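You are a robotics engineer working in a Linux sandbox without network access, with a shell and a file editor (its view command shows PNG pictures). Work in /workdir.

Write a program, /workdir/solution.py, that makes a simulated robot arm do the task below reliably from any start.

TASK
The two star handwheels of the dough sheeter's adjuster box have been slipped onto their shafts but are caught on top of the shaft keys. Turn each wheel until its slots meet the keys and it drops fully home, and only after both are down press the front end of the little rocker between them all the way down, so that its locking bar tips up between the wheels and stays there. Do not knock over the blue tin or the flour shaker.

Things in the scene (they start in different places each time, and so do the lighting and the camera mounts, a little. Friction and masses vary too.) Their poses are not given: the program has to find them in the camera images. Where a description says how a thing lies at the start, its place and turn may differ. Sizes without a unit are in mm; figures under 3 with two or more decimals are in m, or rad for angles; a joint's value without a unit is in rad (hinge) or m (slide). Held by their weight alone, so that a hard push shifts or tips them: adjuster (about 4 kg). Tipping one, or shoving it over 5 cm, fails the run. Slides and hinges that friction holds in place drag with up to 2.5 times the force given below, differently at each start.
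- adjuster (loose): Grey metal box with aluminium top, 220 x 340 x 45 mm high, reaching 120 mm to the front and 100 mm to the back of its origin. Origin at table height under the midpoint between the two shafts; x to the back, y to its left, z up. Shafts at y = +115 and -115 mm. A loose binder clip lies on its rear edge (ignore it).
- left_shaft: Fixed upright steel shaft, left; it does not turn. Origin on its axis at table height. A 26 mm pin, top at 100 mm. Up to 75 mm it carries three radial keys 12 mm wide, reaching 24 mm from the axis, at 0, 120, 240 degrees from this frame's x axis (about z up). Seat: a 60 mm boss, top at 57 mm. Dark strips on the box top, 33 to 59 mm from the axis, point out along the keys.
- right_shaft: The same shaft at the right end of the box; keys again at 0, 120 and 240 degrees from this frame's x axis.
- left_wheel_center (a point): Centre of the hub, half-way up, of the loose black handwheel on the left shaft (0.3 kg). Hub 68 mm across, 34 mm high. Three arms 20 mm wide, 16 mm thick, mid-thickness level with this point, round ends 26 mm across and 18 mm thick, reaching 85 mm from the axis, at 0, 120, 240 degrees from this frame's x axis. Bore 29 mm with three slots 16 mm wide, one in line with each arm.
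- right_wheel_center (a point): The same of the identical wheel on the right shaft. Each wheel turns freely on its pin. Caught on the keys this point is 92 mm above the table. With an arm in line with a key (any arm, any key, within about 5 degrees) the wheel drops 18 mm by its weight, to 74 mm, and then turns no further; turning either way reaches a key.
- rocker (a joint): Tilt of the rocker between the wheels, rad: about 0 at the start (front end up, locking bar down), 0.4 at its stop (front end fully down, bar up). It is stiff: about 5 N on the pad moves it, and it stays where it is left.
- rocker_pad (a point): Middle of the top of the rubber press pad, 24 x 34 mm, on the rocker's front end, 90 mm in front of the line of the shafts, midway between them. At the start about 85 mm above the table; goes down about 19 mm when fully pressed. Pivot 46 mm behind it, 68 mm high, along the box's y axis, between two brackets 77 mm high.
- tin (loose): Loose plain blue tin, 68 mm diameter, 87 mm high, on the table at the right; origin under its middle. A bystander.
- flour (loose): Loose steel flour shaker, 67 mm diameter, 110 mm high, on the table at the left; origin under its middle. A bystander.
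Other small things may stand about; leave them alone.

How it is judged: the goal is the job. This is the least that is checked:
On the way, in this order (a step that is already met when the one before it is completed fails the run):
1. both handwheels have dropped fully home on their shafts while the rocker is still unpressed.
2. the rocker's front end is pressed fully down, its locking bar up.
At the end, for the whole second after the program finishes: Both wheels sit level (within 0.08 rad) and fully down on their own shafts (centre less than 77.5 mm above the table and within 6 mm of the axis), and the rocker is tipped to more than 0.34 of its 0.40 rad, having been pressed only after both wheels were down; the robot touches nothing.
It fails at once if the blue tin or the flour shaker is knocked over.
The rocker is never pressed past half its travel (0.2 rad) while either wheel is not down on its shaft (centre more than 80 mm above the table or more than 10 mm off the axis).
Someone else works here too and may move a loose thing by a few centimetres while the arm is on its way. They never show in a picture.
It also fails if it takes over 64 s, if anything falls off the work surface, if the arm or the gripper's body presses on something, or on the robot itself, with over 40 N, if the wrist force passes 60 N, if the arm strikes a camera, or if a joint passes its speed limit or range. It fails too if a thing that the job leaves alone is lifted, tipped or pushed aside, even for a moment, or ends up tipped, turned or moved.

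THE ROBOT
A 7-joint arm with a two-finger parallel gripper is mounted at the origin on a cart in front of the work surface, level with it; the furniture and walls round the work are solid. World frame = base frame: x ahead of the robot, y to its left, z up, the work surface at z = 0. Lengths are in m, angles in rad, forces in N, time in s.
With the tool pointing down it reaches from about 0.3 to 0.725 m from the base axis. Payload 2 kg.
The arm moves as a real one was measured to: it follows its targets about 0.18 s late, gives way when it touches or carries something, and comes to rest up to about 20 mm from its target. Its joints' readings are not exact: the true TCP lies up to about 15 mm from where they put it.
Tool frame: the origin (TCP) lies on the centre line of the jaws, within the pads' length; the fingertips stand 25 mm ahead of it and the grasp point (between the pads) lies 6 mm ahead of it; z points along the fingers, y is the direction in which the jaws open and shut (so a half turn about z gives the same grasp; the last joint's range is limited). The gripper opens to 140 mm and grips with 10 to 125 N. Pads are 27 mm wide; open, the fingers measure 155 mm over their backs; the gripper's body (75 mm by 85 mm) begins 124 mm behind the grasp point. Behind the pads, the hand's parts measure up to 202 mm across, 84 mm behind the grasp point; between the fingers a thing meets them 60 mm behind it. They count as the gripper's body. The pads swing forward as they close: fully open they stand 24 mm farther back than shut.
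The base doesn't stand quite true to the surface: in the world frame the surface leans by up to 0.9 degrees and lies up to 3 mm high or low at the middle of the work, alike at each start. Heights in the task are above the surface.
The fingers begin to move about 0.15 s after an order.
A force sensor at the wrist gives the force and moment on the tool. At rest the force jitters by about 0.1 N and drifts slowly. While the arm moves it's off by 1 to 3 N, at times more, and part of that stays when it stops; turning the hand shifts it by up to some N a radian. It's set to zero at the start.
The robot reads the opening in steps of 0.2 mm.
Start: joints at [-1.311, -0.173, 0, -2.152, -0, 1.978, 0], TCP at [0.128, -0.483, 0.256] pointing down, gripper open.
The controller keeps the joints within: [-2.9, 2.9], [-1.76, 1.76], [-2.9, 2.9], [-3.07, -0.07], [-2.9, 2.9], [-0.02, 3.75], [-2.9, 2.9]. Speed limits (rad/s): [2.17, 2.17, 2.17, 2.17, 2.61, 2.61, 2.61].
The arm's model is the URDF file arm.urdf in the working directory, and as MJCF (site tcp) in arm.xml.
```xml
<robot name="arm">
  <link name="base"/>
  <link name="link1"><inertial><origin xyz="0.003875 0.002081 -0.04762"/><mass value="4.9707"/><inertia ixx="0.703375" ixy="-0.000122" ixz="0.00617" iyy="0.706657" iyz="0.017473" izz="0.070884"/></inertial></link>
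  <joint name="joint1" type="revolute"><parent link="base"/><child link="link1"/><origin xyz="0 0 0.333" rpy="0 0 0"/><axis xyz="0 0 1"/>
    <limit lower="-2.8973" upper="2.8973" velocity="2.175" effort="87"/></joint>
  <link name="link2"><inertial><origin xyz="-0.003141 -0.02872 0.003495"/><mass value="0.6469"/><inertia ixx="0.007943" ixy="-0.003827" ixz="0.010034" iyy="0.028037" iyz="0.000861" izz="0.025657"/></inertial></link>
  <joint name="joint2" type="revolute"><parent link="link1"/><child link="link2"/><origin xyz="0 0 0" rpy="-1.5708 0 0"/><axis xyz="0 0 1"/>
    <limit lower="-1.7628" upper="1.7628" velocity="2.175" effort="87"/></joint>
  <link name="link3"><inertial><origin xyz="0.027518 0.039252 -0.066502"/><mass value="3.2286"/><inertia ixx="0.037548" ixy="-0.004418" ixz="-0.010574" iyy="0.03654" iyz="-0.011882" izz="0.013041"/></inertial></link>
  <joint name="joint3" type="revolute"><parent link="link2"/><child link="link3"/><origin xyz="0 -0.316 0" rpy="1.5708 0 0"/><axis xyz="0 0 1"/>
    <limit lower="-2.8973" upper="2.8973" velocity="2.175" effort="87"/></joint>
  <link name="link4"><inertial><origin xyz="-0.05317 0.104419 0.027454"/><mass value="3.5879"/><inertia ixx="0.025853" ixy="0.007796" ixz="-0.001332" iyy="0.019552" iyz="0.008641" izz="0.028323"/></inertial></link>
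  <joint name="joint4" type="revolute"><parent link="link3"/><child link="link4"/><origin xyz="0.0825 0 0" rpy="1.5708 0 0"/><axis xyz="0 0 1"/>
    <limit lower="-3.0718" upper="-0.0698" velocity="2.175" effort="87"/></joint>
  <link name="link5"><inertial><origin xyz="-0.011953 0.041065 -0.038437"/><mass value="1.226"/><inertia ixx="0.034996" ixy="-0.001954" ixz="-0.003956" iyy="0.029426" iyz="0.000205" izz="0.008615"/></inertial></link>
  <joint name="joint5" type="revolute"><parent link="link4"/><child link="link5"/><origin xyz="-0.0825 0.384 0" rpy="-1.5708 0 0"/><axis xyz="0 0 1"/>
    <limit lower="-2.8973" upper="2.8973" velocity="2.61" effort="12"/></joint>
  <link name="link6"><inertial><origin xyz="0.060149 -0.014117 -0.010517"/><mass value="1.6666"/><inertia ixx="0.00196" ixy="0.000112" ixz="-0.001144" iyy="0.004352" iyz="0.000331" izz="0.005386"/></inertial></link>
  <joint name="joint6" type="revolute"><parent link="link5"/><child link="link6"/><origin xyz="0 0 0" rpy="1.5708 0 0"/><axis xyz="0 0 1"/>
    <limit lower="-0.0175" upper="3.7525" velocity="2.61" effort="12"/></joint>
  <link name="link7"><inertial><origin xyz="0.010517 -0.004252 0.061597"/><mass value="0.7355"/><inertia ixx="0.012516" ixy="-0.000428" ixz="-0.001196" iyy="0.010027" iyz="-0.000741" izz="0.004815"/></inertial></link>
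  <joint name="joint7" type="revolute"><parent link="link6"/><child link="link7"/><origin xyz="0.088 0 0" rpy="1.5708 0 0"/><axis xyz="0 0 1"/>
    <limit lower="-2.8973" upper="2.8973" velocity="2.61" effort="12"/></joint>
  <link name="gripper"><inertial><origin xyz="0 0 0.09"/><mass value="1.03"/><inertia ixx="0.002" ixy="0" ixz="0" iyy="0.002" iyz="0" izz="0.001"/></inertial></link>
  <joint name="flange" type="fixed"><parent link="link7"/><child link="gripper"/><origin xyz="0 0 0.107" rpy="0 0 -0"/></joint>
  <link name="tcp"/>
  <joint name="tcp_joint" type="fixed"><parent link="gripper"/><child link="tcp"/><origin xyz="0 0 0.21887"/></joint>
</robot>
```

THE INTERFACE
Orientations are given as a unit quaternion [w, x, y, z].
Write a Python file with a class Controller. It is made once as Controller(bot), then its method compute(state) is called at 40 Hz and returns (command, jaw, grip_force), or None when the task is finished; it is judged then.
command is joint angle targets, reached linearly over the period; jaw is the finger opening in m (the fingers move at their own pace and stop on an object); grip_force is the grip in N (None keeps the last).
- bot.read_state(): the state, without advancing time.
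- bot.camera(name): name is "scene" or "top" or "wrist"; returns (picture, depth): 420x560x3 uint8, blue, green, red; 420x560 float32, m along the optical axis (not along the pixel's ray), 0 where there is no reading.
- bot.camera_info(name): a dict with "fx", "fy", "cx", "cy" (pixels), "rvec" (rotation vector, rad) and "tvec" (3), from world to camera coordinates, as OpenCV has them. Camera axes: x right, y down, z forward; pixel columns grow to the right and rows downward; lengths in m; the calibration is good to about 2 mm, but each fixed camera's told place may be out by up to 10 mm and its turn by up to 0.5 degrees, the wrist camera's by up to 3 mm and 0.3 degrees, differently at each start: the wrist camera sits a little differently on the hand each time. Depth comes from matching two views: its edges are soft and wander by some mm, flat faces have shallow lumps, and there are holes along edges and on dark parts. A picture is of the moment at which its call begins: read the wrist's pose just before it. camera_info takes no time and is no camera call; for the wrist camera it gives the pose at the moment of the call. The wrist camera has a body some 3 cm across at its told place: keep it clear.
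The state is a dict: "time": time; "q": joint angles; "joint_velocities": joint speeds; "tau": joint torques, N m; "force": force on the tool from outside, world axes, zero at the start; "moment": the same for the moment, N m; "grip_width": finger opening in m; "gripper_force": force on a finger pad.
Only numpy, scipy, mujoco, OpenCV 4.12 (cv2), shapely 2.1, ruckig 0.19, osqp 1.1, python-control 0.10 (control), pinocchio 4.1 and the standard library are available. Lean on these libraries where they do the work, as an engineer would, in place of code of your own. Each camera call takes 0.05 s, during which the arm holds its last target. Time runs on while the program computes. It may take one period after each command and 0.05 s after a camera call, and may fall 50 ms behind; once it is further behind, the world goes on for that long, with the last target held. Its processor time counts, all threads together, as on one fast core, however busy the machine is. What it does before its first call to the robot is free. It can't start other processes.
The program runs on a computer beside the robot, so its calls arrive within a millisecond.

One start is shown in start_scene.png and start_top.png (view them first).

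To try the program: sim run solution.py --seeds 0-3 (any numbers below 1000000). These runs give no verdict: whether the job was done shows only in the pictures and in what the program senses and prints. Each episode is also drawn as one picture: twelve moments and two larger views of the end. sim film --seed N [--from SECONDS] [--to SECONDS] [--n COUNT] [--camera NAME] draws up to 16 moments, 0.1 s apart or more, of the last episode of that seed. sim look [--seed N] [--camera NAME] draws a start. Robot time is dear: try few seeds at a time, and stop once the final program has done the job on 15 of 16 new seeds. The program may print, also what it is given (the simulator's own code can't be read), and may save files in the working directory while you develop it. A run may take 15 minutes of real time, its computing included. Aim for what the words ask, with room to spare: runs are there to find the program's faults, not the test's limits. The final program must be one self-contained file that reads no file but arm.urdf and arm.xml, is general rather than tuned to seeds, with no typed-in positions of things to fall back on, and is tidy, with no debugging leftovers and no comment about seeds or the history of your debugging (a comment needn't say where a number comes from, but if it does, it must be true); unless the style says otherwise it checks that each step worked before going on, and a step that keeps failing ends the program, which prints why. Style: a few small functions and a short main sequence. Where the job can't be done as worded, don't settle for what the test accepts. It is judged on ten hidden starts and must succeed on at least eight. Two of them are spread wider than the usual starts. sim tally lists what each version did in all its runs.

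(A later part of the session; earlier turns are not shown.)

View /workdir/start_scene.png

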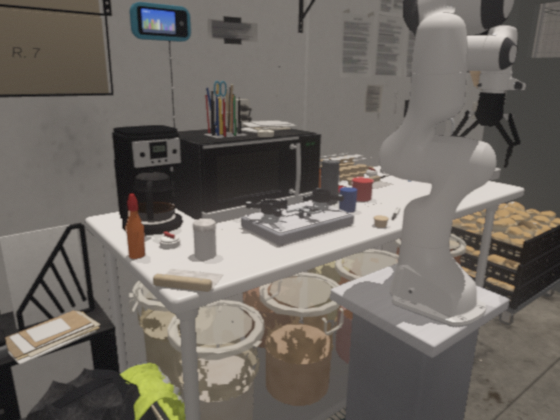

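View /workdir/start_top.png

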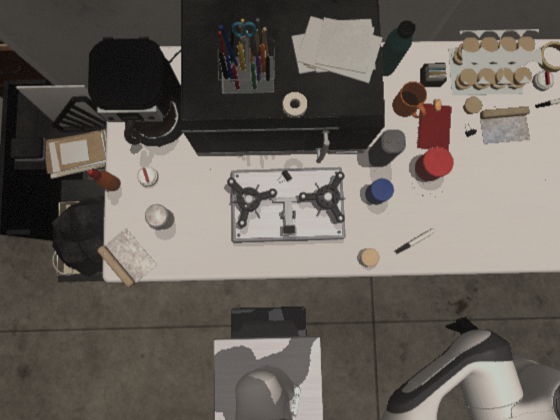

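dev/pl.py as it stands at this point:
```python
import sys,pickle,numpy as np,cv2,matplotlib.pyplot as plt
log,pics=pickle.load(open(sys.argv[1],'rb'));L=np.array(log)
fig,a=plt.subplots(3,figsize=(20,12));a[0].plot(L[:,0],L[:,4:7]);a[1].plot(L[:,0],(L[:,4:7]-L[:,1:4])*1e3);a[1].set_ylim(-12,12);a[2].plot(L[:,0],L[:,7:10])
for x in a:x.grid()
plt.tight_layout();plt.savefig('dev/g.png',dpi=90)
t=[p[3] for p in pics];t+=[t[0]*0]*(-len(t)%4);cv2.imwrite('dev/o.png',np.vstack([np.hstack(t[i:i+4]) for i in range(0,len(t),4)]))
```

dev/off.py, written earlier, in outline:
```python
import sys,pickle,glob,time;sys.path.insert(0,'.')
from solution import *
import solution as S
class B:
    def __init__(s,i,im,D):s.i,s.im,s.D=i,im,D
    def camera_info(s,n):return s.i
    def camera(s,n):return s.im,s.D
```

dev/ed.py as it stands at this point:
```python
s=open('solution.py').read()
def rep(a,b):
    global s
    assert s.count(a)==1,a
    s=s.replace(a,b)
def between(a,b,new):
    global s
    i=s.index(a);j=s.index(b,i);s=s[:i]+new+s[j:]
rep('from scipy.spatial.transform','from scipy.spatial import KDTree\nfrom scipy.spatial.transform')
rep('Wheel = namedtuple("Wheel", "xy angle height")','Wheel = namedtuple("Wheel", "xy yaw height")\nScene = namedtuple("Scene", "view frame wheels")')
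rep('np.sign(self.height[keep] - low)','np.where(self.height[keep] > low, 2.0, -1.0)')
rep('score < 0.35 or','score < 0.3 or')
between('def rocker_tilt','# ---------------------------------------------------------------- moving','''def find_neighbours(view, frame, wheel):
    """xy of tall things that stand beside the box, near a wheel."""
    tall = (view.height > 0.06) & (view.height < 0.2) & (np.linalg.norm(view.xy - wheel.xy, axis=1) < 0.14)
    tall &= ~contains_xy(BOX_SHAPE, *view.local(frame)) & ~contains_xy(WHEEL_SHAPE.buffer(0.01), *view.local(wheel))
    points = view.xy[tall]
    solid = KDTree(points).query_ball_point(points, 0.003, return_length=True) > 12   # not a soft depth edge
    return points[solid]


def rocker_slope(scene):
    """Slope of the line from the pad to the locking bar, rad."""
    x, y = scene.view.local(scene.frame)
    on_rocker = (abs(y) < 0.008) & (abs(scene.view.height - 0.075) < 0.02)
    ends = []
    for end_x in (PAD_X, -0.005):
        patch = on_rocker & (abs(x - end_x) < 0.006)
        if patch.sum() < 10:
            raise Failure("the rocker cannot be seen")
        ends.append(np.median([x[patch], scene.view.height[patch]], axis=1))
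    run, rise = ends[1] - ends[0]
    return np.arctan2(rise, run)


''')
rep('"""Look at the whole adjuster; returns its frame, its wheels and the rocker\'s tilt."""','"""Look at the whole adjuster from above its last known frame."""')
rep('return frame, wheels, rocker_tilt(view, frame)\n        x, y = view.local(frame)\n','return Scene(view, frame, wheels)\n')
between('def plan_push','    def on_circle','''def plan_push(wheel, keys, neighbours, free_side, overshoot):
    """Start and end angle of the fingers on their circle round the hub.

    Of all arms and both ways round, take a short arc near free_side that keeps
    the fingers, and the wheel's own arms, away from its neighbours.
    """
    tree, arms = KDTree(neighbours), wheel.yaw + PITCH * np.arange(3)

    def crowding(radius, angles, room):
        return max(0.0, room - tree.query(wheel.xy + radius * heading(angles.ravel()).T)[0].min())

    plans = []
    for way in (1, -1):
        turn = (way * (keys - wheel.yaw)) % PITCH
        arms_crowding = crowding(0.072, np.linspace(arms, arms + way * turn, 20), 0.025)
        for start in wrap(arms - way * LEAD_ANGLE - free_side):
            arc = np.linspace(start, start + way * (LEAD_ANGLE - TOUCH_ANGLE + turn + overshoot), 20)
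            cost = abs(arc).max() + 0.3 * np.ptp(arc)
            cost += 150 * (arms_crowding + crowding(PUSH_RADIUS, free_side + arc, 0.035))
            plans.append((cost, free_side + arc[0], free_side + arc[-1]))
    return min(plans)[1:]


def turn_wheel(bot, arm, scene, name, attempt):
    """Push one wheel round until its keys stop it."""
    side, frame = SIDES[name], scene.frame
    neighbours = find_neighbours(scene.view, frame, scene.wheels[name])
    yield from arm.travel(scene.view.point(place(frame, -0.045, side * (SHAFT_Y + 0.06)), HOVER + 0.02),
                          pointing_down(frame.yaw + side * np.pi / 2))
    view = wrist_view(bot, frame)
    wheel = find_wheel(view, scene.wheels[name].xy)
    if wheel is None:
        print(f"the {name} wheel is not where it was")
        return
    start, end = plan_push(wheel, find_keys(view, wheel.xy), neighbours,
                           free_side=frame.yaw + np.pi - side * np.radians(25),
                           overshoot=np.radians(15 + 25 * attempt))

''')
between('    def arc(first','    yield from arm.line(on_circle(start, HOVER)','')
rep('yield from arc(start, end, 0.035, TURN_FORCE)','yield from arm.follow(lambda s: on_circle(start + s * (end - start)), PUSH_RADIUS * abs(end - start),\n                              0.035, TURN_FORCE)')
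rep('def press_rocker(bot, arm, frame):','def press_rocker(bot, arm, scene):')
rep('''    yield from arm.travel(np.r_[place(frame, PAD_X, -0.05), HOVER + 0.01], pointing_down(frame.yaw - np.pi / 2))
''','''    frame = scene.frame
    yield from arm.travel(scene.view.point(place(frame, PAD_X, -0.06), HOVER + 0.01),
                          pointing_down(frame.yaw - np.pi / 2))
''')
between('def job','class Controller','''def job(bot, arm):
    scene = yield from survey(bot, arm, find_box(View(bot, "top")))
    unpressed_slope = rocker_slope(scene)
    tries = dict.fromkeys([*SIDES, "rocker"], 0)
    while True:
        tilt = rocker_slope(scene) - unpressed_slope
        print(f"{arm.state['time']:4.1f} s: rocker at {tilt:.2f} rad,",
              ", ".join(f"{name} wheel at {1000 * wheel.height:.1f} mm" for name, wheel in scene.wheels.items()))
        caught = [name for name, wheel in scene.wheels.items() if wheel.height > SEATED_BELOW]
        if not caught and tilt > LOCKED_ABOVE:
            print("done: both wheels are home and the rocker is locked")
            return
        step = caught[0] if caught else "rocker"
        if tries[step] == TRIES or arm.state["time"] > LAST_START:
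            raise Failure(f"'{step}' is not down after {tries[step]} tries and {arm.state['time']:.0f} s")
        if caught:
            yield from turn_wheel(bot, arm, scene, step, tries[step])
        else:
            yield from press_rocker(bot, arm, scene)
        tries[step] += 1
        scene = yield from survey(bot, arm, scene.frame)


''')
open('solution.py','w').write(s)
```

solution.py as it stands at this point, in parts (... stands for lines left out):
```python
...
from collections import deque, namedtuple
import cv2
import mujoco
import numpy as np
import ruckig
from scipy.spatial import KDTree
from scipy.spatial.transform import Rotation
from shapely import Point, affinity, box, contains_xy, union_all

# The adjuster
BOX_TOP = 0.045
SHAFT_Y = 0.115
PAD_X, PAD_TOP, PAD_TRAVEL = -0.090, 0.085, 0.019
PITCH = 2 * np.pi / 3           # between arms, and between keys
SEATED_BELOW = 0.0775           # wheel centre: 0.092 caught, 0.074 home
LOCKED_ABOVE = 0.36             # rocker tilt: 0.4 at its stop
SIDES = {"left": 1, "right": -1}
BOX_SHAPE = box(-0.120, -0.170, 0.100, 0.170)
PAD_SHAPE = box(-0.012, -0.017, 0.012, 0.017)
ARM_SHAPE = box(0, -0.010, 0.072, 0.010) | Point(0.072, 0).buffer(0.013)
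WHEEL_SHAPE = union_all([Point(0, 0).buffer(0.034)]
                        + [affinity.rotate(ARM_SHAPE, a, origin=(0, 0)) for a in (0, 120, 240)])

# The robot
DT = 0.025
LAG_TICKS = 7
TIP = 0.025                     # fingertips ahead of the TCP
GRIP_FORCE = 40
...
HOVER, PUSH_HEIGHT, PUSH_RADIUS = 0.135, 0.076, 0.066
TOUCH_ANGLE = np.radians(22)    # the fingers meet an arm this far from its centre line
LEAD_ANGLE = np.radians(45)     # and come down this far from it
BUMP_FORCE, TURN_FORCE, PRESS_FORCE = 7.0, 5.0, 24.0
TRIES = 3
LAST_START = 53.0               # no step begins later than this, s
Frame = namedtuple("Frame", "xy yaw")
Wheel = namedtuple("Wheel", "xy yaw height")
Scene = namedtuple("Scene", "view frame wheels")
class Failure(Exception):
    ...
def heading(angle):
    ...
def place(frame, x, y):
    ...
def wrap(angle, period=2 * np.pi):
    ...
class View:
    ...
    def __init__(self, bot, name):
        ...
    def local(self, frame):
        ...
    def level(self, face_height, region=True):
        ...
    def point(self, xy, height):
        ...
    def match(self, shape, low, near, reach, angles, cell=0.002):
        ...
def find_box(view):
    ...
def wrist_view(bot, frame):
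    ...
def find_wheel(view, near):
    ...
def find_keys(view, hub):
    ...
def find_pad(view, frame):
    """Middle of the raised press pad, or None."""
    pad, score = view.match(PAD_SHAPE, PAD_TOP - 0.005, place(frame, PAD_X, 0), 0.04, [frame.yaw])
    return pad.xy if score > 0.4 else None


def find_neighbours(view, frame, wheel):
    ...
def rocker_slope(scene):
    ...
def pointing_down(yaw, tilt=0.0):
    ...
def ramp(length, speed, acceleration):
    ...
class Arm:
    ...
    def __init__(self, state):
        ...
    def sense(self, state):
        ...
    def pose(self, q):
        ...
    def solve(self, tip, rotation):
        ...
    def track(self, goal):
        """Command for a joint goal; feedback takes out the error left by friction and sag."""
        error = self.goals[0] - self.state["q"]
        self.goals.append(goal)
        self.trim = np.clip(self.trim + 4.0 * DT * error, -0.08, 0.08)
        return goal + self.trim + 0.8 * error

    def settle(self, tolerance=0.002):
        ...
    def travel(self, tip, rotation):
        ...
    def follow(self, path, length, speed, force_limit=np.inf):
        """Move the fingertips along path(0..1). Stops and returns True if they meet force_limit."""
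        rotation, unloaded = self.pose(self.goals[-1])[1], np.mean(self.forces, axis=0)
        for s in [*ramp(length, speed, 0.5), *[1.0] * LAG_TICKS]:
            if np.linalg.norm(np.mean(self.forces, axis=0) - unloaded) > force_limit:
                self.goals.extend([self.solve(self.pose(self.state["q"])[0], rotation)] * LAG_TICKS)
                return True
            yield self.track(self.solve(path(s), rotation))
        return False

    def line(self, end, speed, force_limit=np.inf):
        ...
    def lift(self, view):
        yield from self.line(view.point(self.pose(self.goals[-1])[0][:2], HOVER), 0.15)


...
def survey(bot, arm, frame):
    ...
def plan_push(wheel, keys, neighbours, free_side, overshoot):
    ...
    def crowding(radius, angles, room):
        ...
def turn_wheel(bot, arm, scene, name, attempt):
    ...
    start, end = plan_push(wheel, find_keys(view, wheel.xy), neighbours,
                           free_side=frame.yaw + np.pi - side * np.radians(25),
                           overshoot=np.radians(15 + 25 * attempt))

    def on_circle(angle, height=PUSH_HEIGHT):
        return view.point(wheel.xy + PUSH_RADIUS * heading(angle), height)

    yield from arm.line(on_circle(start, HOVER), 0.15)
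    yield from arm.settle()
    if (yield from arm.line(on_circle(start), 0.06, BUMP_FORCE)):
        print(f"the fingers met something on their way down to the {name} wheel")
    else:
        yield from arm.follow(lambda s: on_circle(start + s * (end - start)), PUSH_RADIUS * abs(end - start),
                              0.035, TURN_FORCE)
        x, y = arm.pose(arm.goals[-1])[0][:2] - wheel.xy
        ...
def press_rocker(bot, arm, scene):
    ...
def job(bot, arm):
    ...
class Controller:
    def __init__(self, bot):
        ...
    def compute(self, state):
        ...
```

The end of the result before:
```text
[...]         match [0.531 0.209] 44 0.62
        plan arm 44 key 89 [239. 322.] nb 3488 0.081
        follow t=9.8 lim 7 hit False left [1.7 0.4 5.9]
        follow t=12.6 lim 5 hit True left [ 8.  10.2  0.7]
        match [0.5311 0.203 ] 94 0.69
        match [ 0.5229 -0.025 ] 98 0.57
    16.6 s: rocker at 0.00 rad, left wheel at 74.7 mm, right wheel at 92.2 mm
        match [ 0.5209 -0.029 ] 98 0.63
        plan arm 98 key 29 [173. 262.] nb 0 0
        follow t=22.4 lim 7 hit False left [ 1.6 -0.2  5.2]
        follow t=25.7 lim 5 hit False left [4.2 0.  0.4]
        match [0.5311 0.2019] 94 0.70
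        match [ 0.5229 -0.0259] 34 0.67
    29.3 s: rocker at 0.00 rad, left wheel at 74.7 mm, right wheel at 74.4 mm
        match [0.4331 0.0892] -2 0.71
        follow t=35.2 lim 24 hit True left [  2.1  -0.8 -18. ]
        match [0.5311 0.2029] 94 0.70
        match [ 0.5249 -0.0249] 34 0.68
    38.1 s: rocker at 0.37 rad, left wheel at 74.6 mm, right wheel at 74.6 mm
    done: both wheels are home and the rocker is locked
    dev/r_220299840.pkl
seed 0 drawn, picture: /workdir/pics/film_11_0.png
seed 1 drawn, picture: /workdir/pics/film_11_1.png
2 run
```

```bash
cd /workdir; python dev/pl.py dev/r_220299840.pkl
```

View /workdir/dev/g.png

View /workdir/dev/o.png

View /workdir/pics/film_11_1.png

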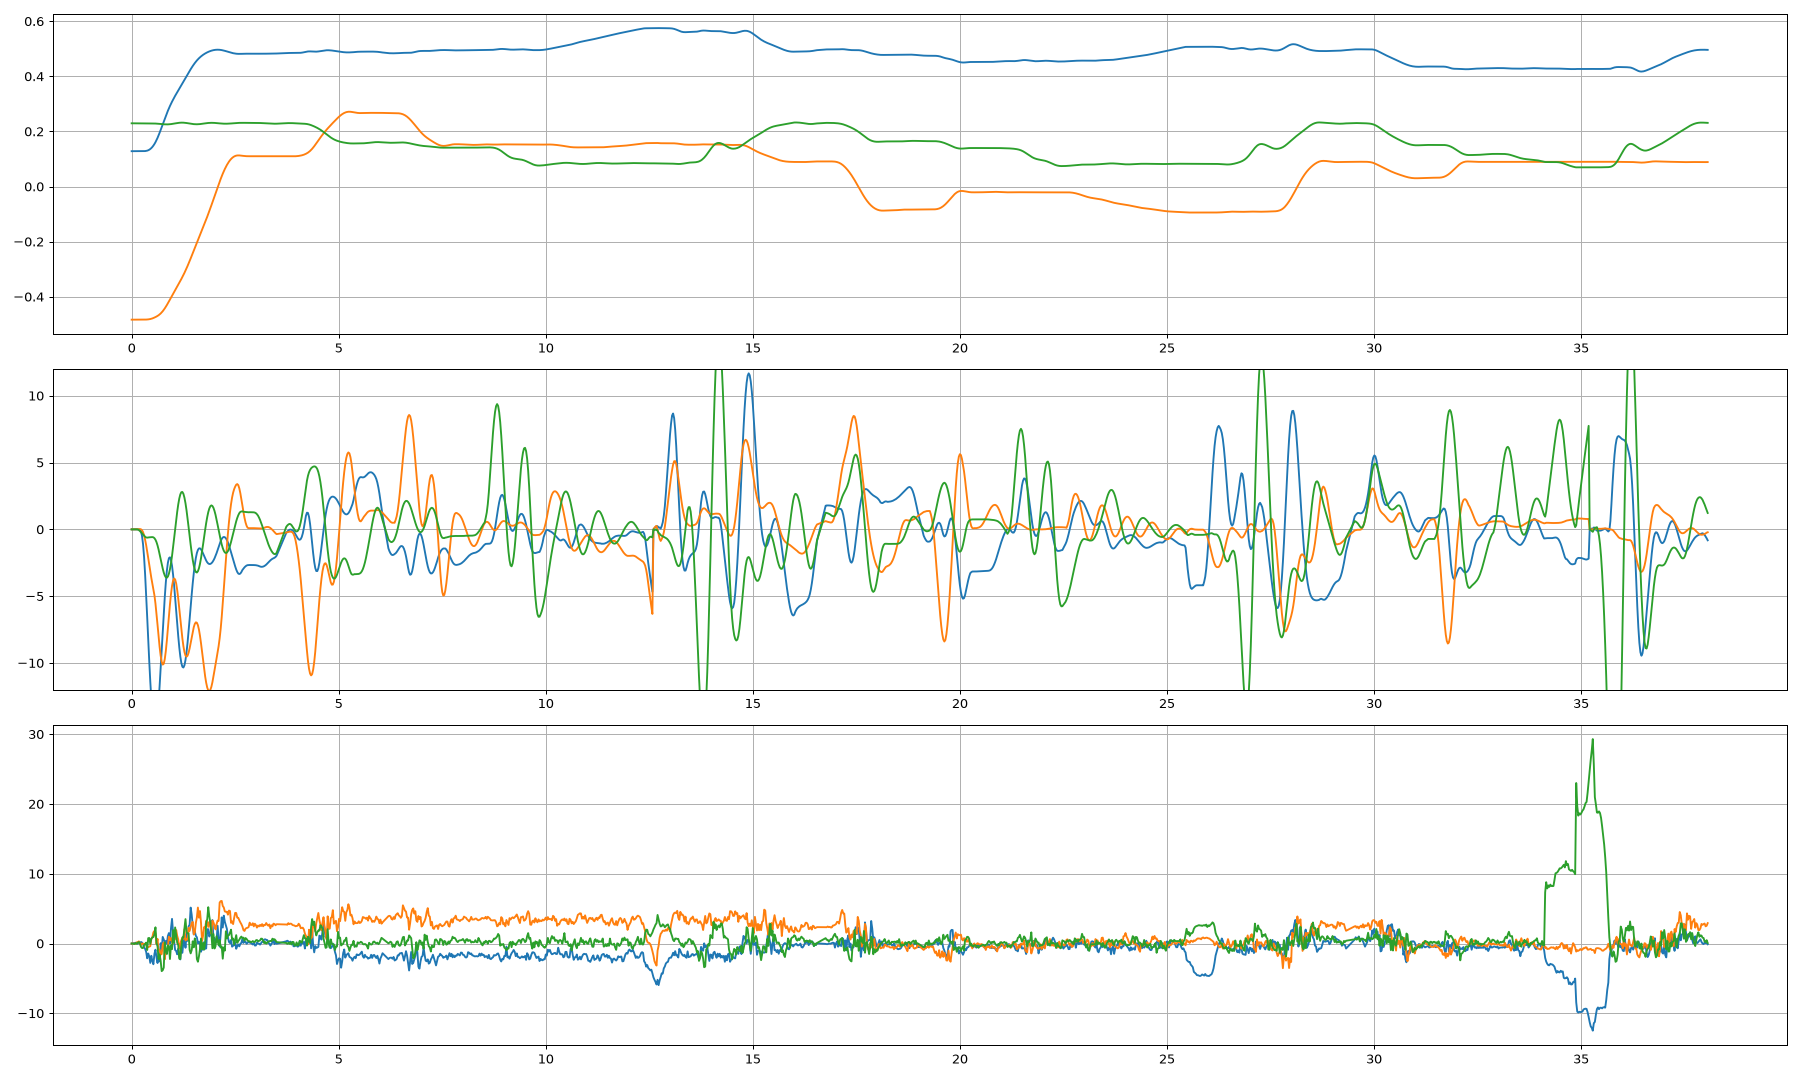

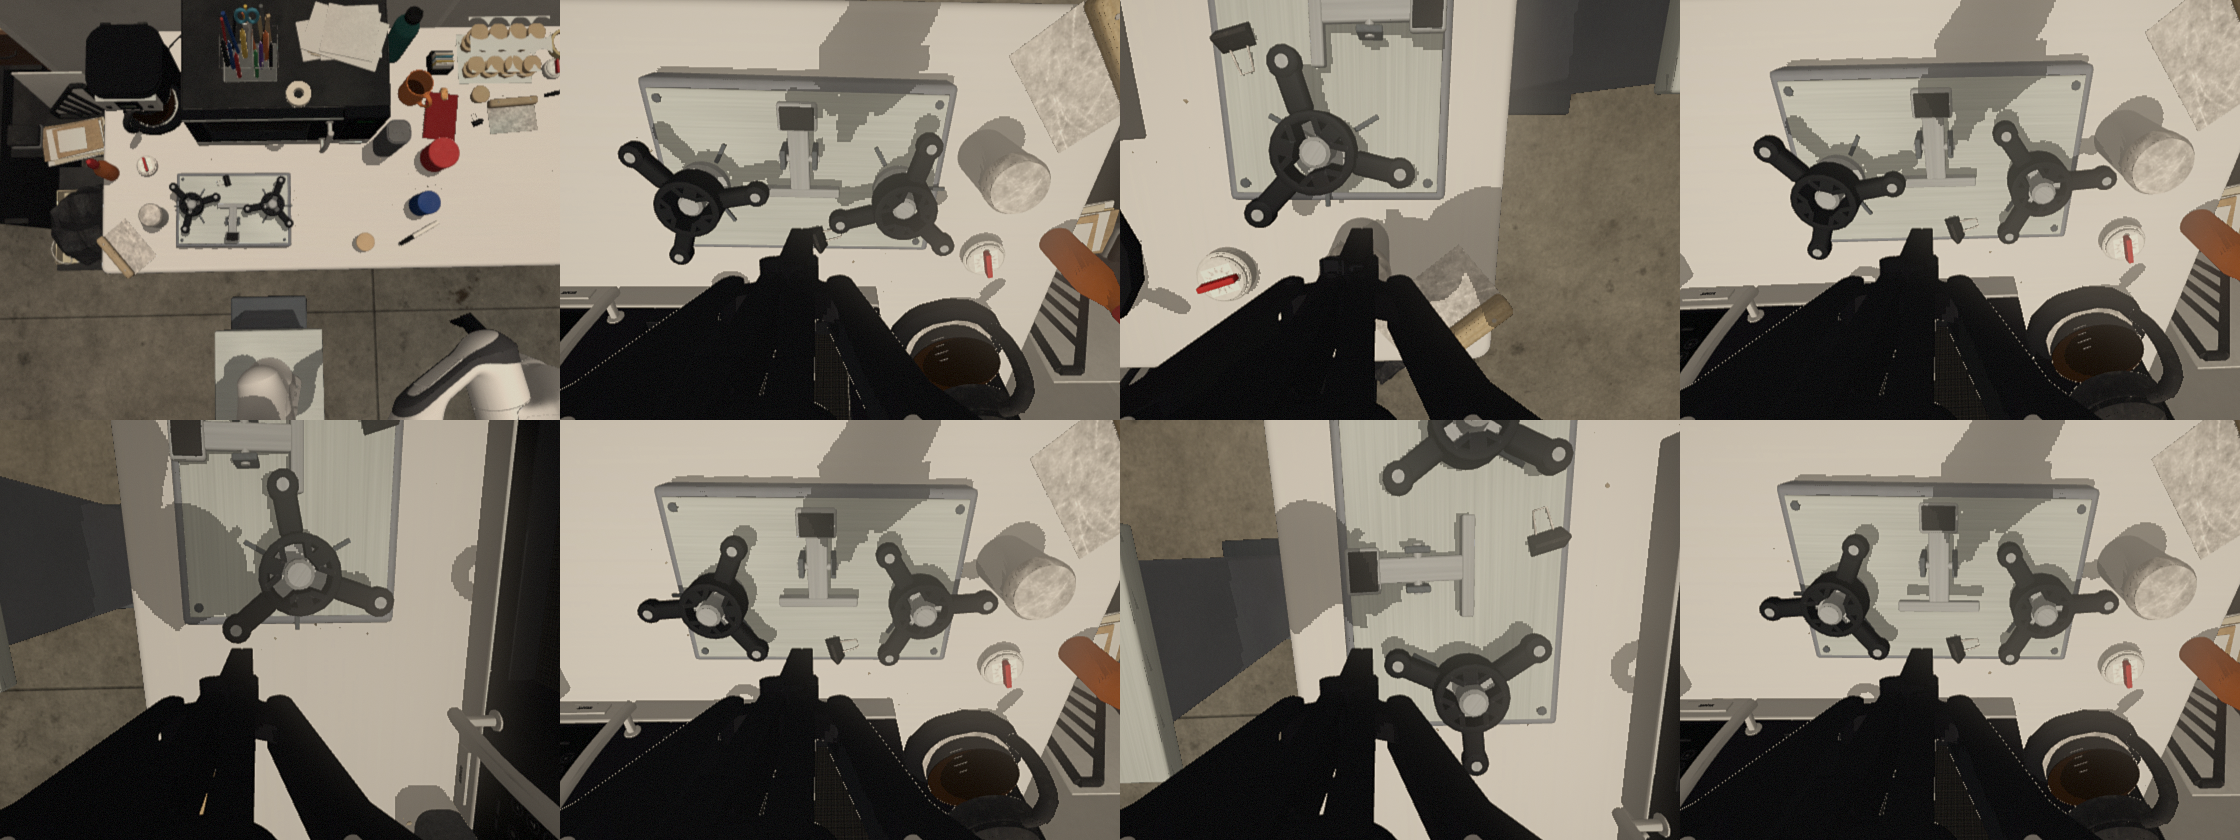

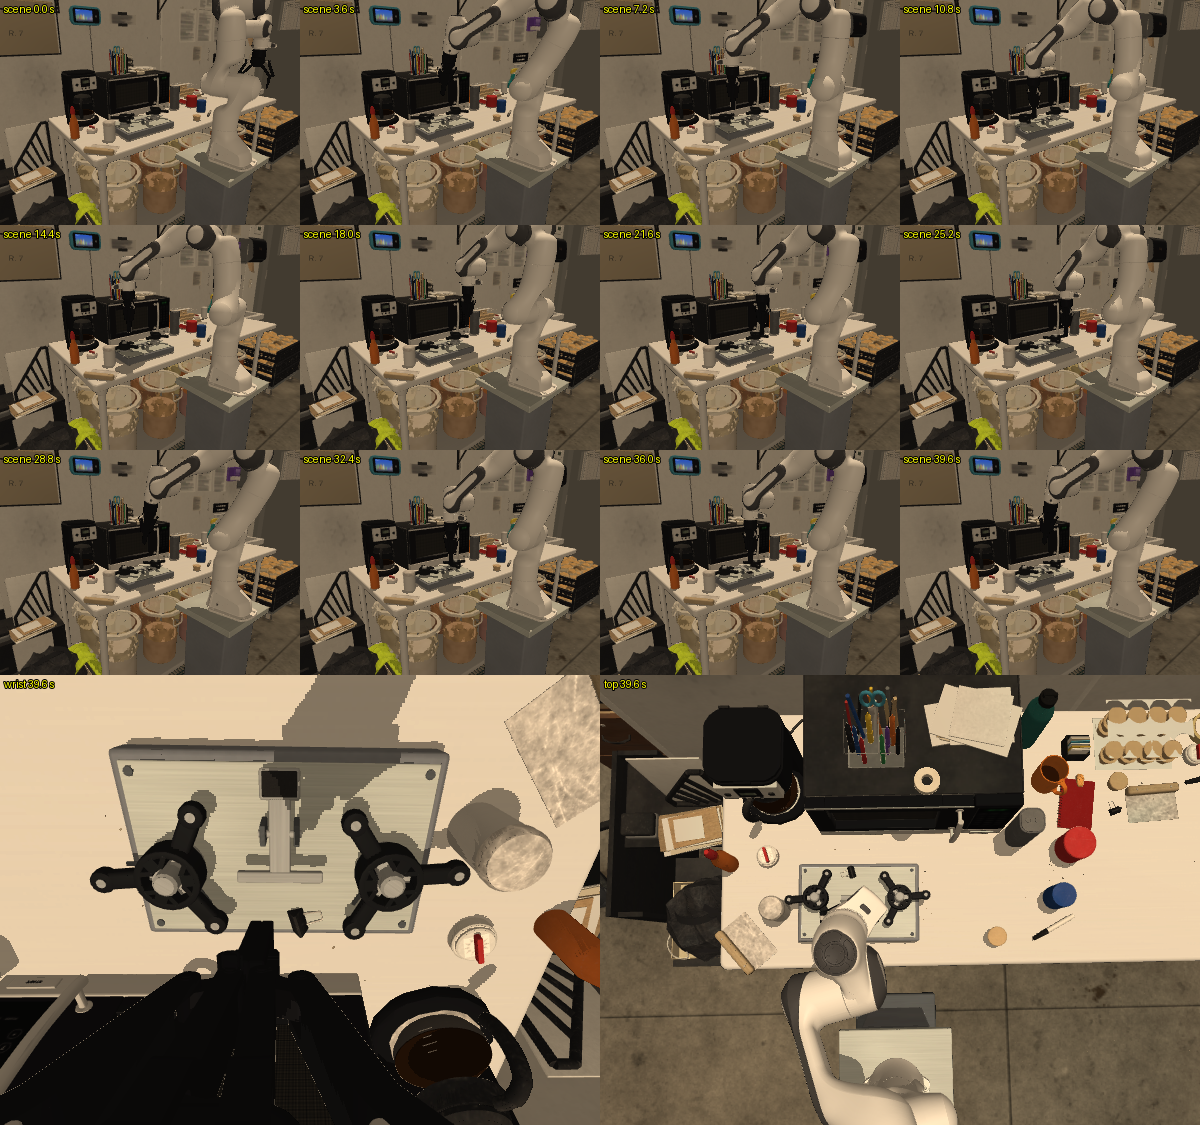

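```bash
cd /workdir; cat > dev/off3.py <<'E'
import sys;sys.path.insert(0,'dev')
from off import *
View.match=om
import matplotlib.pyplot as plt
fs=sys.argv[1:]
fig,ax=plt.subplots(len(fs),figsize=(18,7*len(fs)))
for a,f in zip(ax,fs):
    log,pics=pickle.load(open(f,'rb'));fr=find_box(View(B(*pics[0][2:]),''))
    for j in (1,3,5,7):
        v=wrist_view(B(*pics[j][2:]),fr);W=[find_wheel(v,place(fr,0,sd*.115)) for sd in (1,-1)]
        sp=W[0].xy-W[1].xy;fr=Frame(W[1].xy+sp/2,np.arctan2(-sp[0],sp[1]))
        x,y=v.local(fr);k=(abs(y)<.006)&(abs(x+.04)<.08)&(v.height<.1);a.plot(x[k]*1e3,v.height[k]*1e3,'.',ms=3)
        print(rocker_slope(Scene(v,fr,W)))
        if j==1:
            X,Z=x[k]+.044,v.height[k]-.068;c,s=np.cos(.4),np.sin(.4);a.plot((X*c-Z*s-.044)*1e3,(X*s+Z*c+.068)*1e3,'k.',ms=1)
    a.set_aspect(1);a.grid();a.set_ylim(40,100)
plt.tight_layout();plt.savefig('dev/g.png',dpi=80)
E
python dev/off3.py dev/r_*.pkl
```

View /workdir/dev/g.png

```text
-0.20677982115681126
-0.20487731001336776
-0.2024463925556926
0.16158294162095313
-0.19790002438158028
-0.19720368341761232
-0.2011277401126033
0.16018577657140512
```

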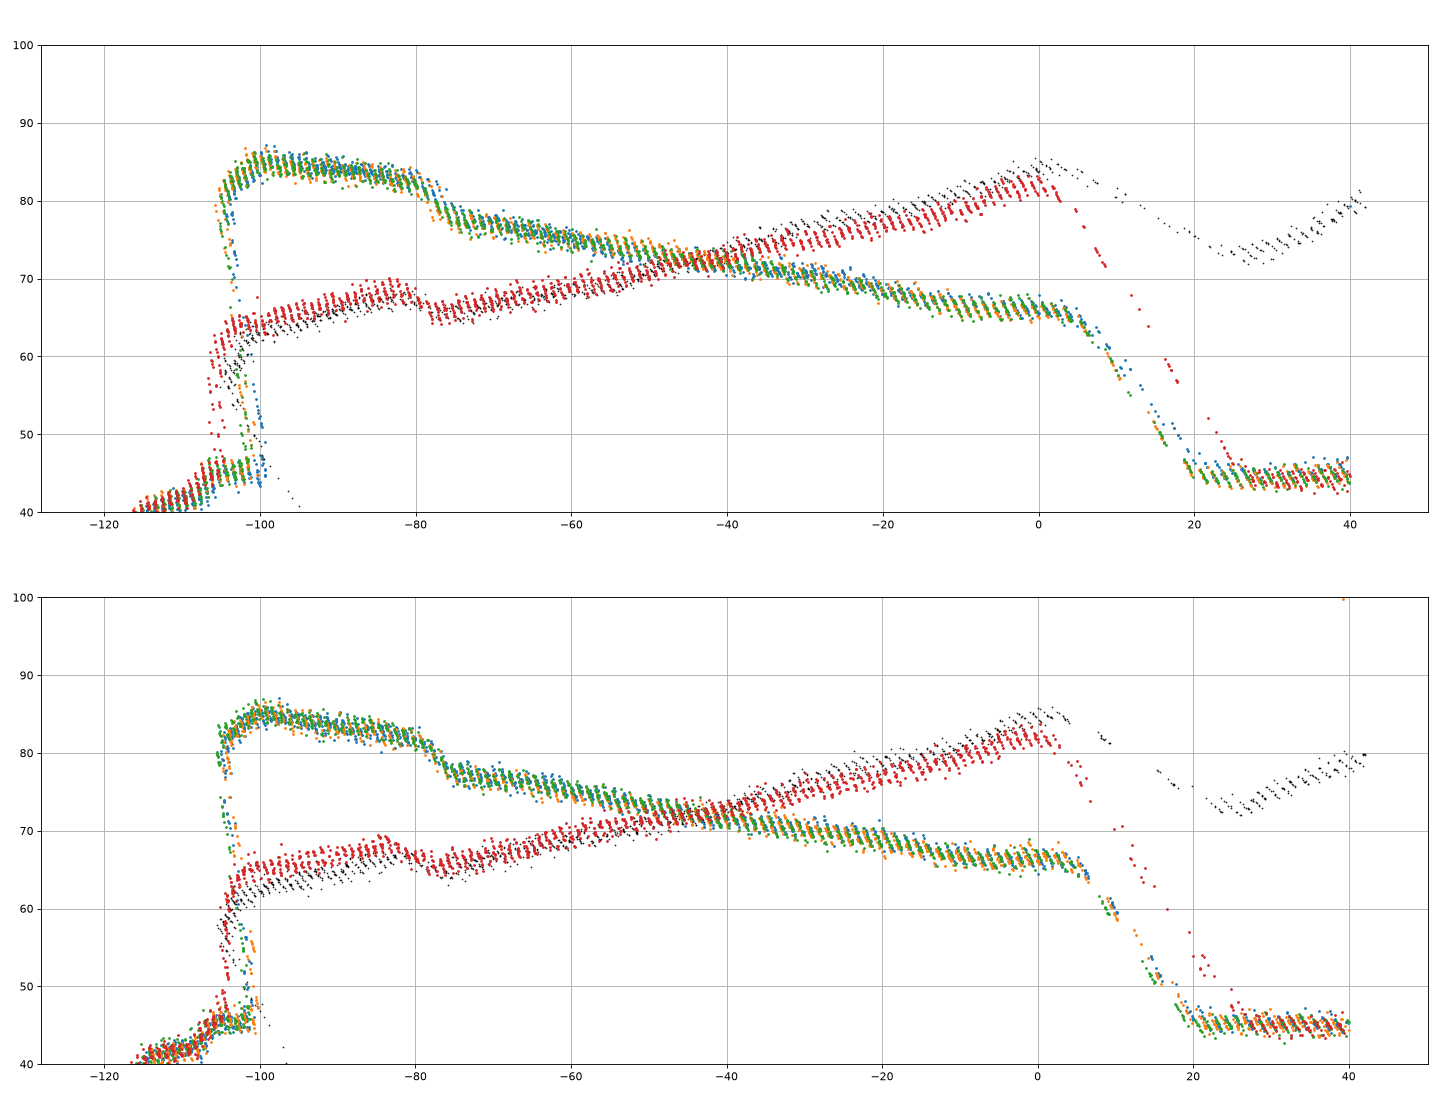

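```bash
cd /workdir; cat > dev/ed2.py <<'E'
exec(open('dev/ed.py').read().split("rep('from scipy")[0])
rep('PAD_SHAPE = box(-0.012, -0.017, 0.012, 0.017)','PAD_SHAPE = box(-0.012, -0.017, 0.012, 0.017) | box(0, -0.010, 0.030, 0.010)   # with the beam behind it')
rep('view.match(PAD_SHAPE, PAD_TOP - 0.005,','view.match(PAD_SHAPE, BOX_TOP + 0.012,')
rep('Middle of the raised press pad','Middle of the press pad')
rep('4.0 * DT * error','2.5 * DT * error')
rep('+ 0.8 * error','+ 0.3 * error')
rep('ramp(length, speed, 0.5)','ramp(length, speed, 0.3)')
rep('HOVER), 0.15)\n\n','HOVER), 0.10)\n\n')
open('solution.py','w').write(s)
E
python dev/ed2.py
cat > dev/twice.py <<'E'
_job=job
def job(bot,arm):
    global PRESS_FORCE
    yield from _job(bot,arm)
    sc=yield from survey(bot,arm,_last[0].frame);print('slope',rocker_slope(sc))
    PRESS_FORCE=35
    yield from press_rocker(bot,arm,sc)
    sc=yield from survey(bot,arm,sc.frame);print('slope',rocker_slope(sc))
_last=[0];_sv=survey
def survey(*a):
    _last[0]=yield from _sv(*a);return _last[0]
E
sed 's/LOCKED_ABOVE = 0.36/LOCKED_ABOVE = 0.34/' solution.py | cat - dev/tail.py dev/twice.py > dev/dbg.py; sim run dev/dbg.py --seeds 2-3 | tee dev/out.txt; python dev/pl.py $(grep -o 'dev/r_.*pkl' dev/out.txt | head -1)
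```

View /workdir/dev/g.png

```text
seed 2: ran (53.69 s, 0.92 s of it while the program computed)
  peaks (forces smoothed over 0.04 s; joint_speed as a share of its limit): {'wrist_N': 37.65, 'joint_speed': 0.63}
  printed:
        match [ 0.545 -0.005] -12 0.89
        match [0.5689 0.0995] 106 0.60
        match [ 0.5211 -0.1235] 52 0.51
     3.2 s: rocker at 0.00 rad, left wheel at 92.3 mm, right wheel at 92.7 mm
        match [0.5689 0.1015] 106 0.61
        plan arm 106 key 77 [151.  84.] nb 0 0
        follow t=9.6 lim 7 hit False left [ 0.2 -0.2  2.3]
        follow t=12.2 lim 5 hit True left [ 8.2 -0.6  0.5]
        match [0.5711 0.1004] 74 0.69
        match [ 0.5189 -0.1224] 54 0.52
    16.5 s: rocker at -0.00 rad, left wheel at 74.6 mm, right wheel at 92.2 mm
        match [ 0.5169 -0.1324] 52 0.60
        plan arm 52 key 18 [217. 145.] nb 0 0
        follow t=22.2 lim 7 hit False left [ 0.4 -0.1  2.4]
        follow t=25.0 lim 5 hit False left [ 4.9  1.6 -0.5]
        match [0.5712 0.101 ] 74 0.66
        match [ 0.5208 -0.123 ] 12 0.63
    29.4 s: rocker at 0.00 rad, left wheel at 74.4 mm, right wheel at 74.7 mm
        match [0.4462 0.0068] -13 0.40
        follow t=37.0 lim 24 hit True left [  1.1  -1.1 -19. ]
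        match [0.5713 0.0992] 72 0.68
        match [ 0.5207 -0.1232] 12 0.66
    40.9 s: rocker at 0.39 rad, left wheel at 74.5 mm, right wheel at 74.6 mm
    done: both wheels are home and the rocker is locked
        match [0.5695 0.1001] 74 0.65
        match [ 0.5205 -0.1241] 12 0.66
    slope 0.15698564833324968
        match [0.4491 0.0012] -12 0.57
        follow t=48.9 lim 35 hit True left [ -0.7  -0.1 -19.6]
        match [0.5715 0.1003] 72 0.68
        match [ 0.5205 -0.1243] 12 0.67
    slope 0.16394148761310098
    dev/r_220492411.pkl
seed 3: stopped at 64.00 s: out of time (64.0 s, 1.13 s of it while the program computed)
  peaks (forces smoothed over 0.04 s; joint_speed as a share of its limit): {'wrist_N': 28.06, 'joint_speed': 0.63}
  printed:
        match [0.51 0.08] -9 0.88
        match [0.536  0.1936] 4 0.57
        match [ 0.498  -0.0316] 112 0.62
     3.5 s: rocker at 0.00 rad, left wheel at 92.6 mm, right wheel at 92.4 mm
        match [0.536  0.1956] 4 0.59
        plan arm 4 key 80 [169.  87.] nb 0 0
        follow t=10.1 lim 7 hit False left [ 0.3 -0.1  2.3]
        follow t=13.1 lim 5 hit True left [ 8.2 -0.3  0.5]
        match [0.5361 0.1944] 76 0.70
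        match [ 0.4979 -0.0304] 112 0.63
    17.5 s: rocker at -0.00 rad, left wheel at 74.7 mm, right wheel at 92.2 mm
        match [ 0.4959 -0.0364] 112 0.64
        plan arm 112 key 21 [187. 254.] nb 0 0
        follow t=23.6 lim 7 hit False left [ 0.5 -0.1  2.8]
        follow t=26.2 lim 5 hit False left [4.8 0.2 0.5]
        match [0.5363 0.1954] 76 0.69
        match [ 0.4977 -0.0314] 26 0.69
    30.4 s: rocker at 0.00 rad, left wheel at 74.6 mm, right wheel at 74.6 mm
        match [0.4183 0.0951] -10 0.44
        follow t=38.0 lim 24 hit True left [  1.1  -0.3 -16.5]
        match [0.5363 0.1954] 76 0.69
        match [ 0.4977 -0.0314] 26 0.68
    41.9 s: rocker at 0.34 rad, left wheel at 74.6 mm, right wheel at 74.7 mm
        match [0.4223 0.0931] -10 0.56
        follow t=49.5 lim 24 hit True left [ -0.6  -0.1 -17.8]
        match [0.5363 0.1954] 76 0.69
        match [ 0.4977 -0.0314] 26 0.67
    52.7 s: rocker at 0.34 rad, left wheel at 74.5 mm, right wheel at 74.5 mm
        match [0.4223 0.0931] -10 0.57
        follow t=59.8 lim 24 hit True left [ -0.5  -0.1 -17.8]
        match [0.5363 0.1934] 76 0.69
        match [ 0.4977 -0.0314] 26 0.68
    63.0 s: rocker at 0.34 rad, left wheel at 74.7 mm, right wheel at 74.6 mm
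    done: both wheels are home and the rocker is locked
        match [0.5365 0.1943] 76 0.69
        match [ 0.4975 -0.0323] 26 0.67
    slope 0.15950340094972443
seed 2 drawn, picture: /workdir/pics/film_13_2.png
seed 3 drawn, picture: /workdir/pics/film_13_3.png
2 run
```

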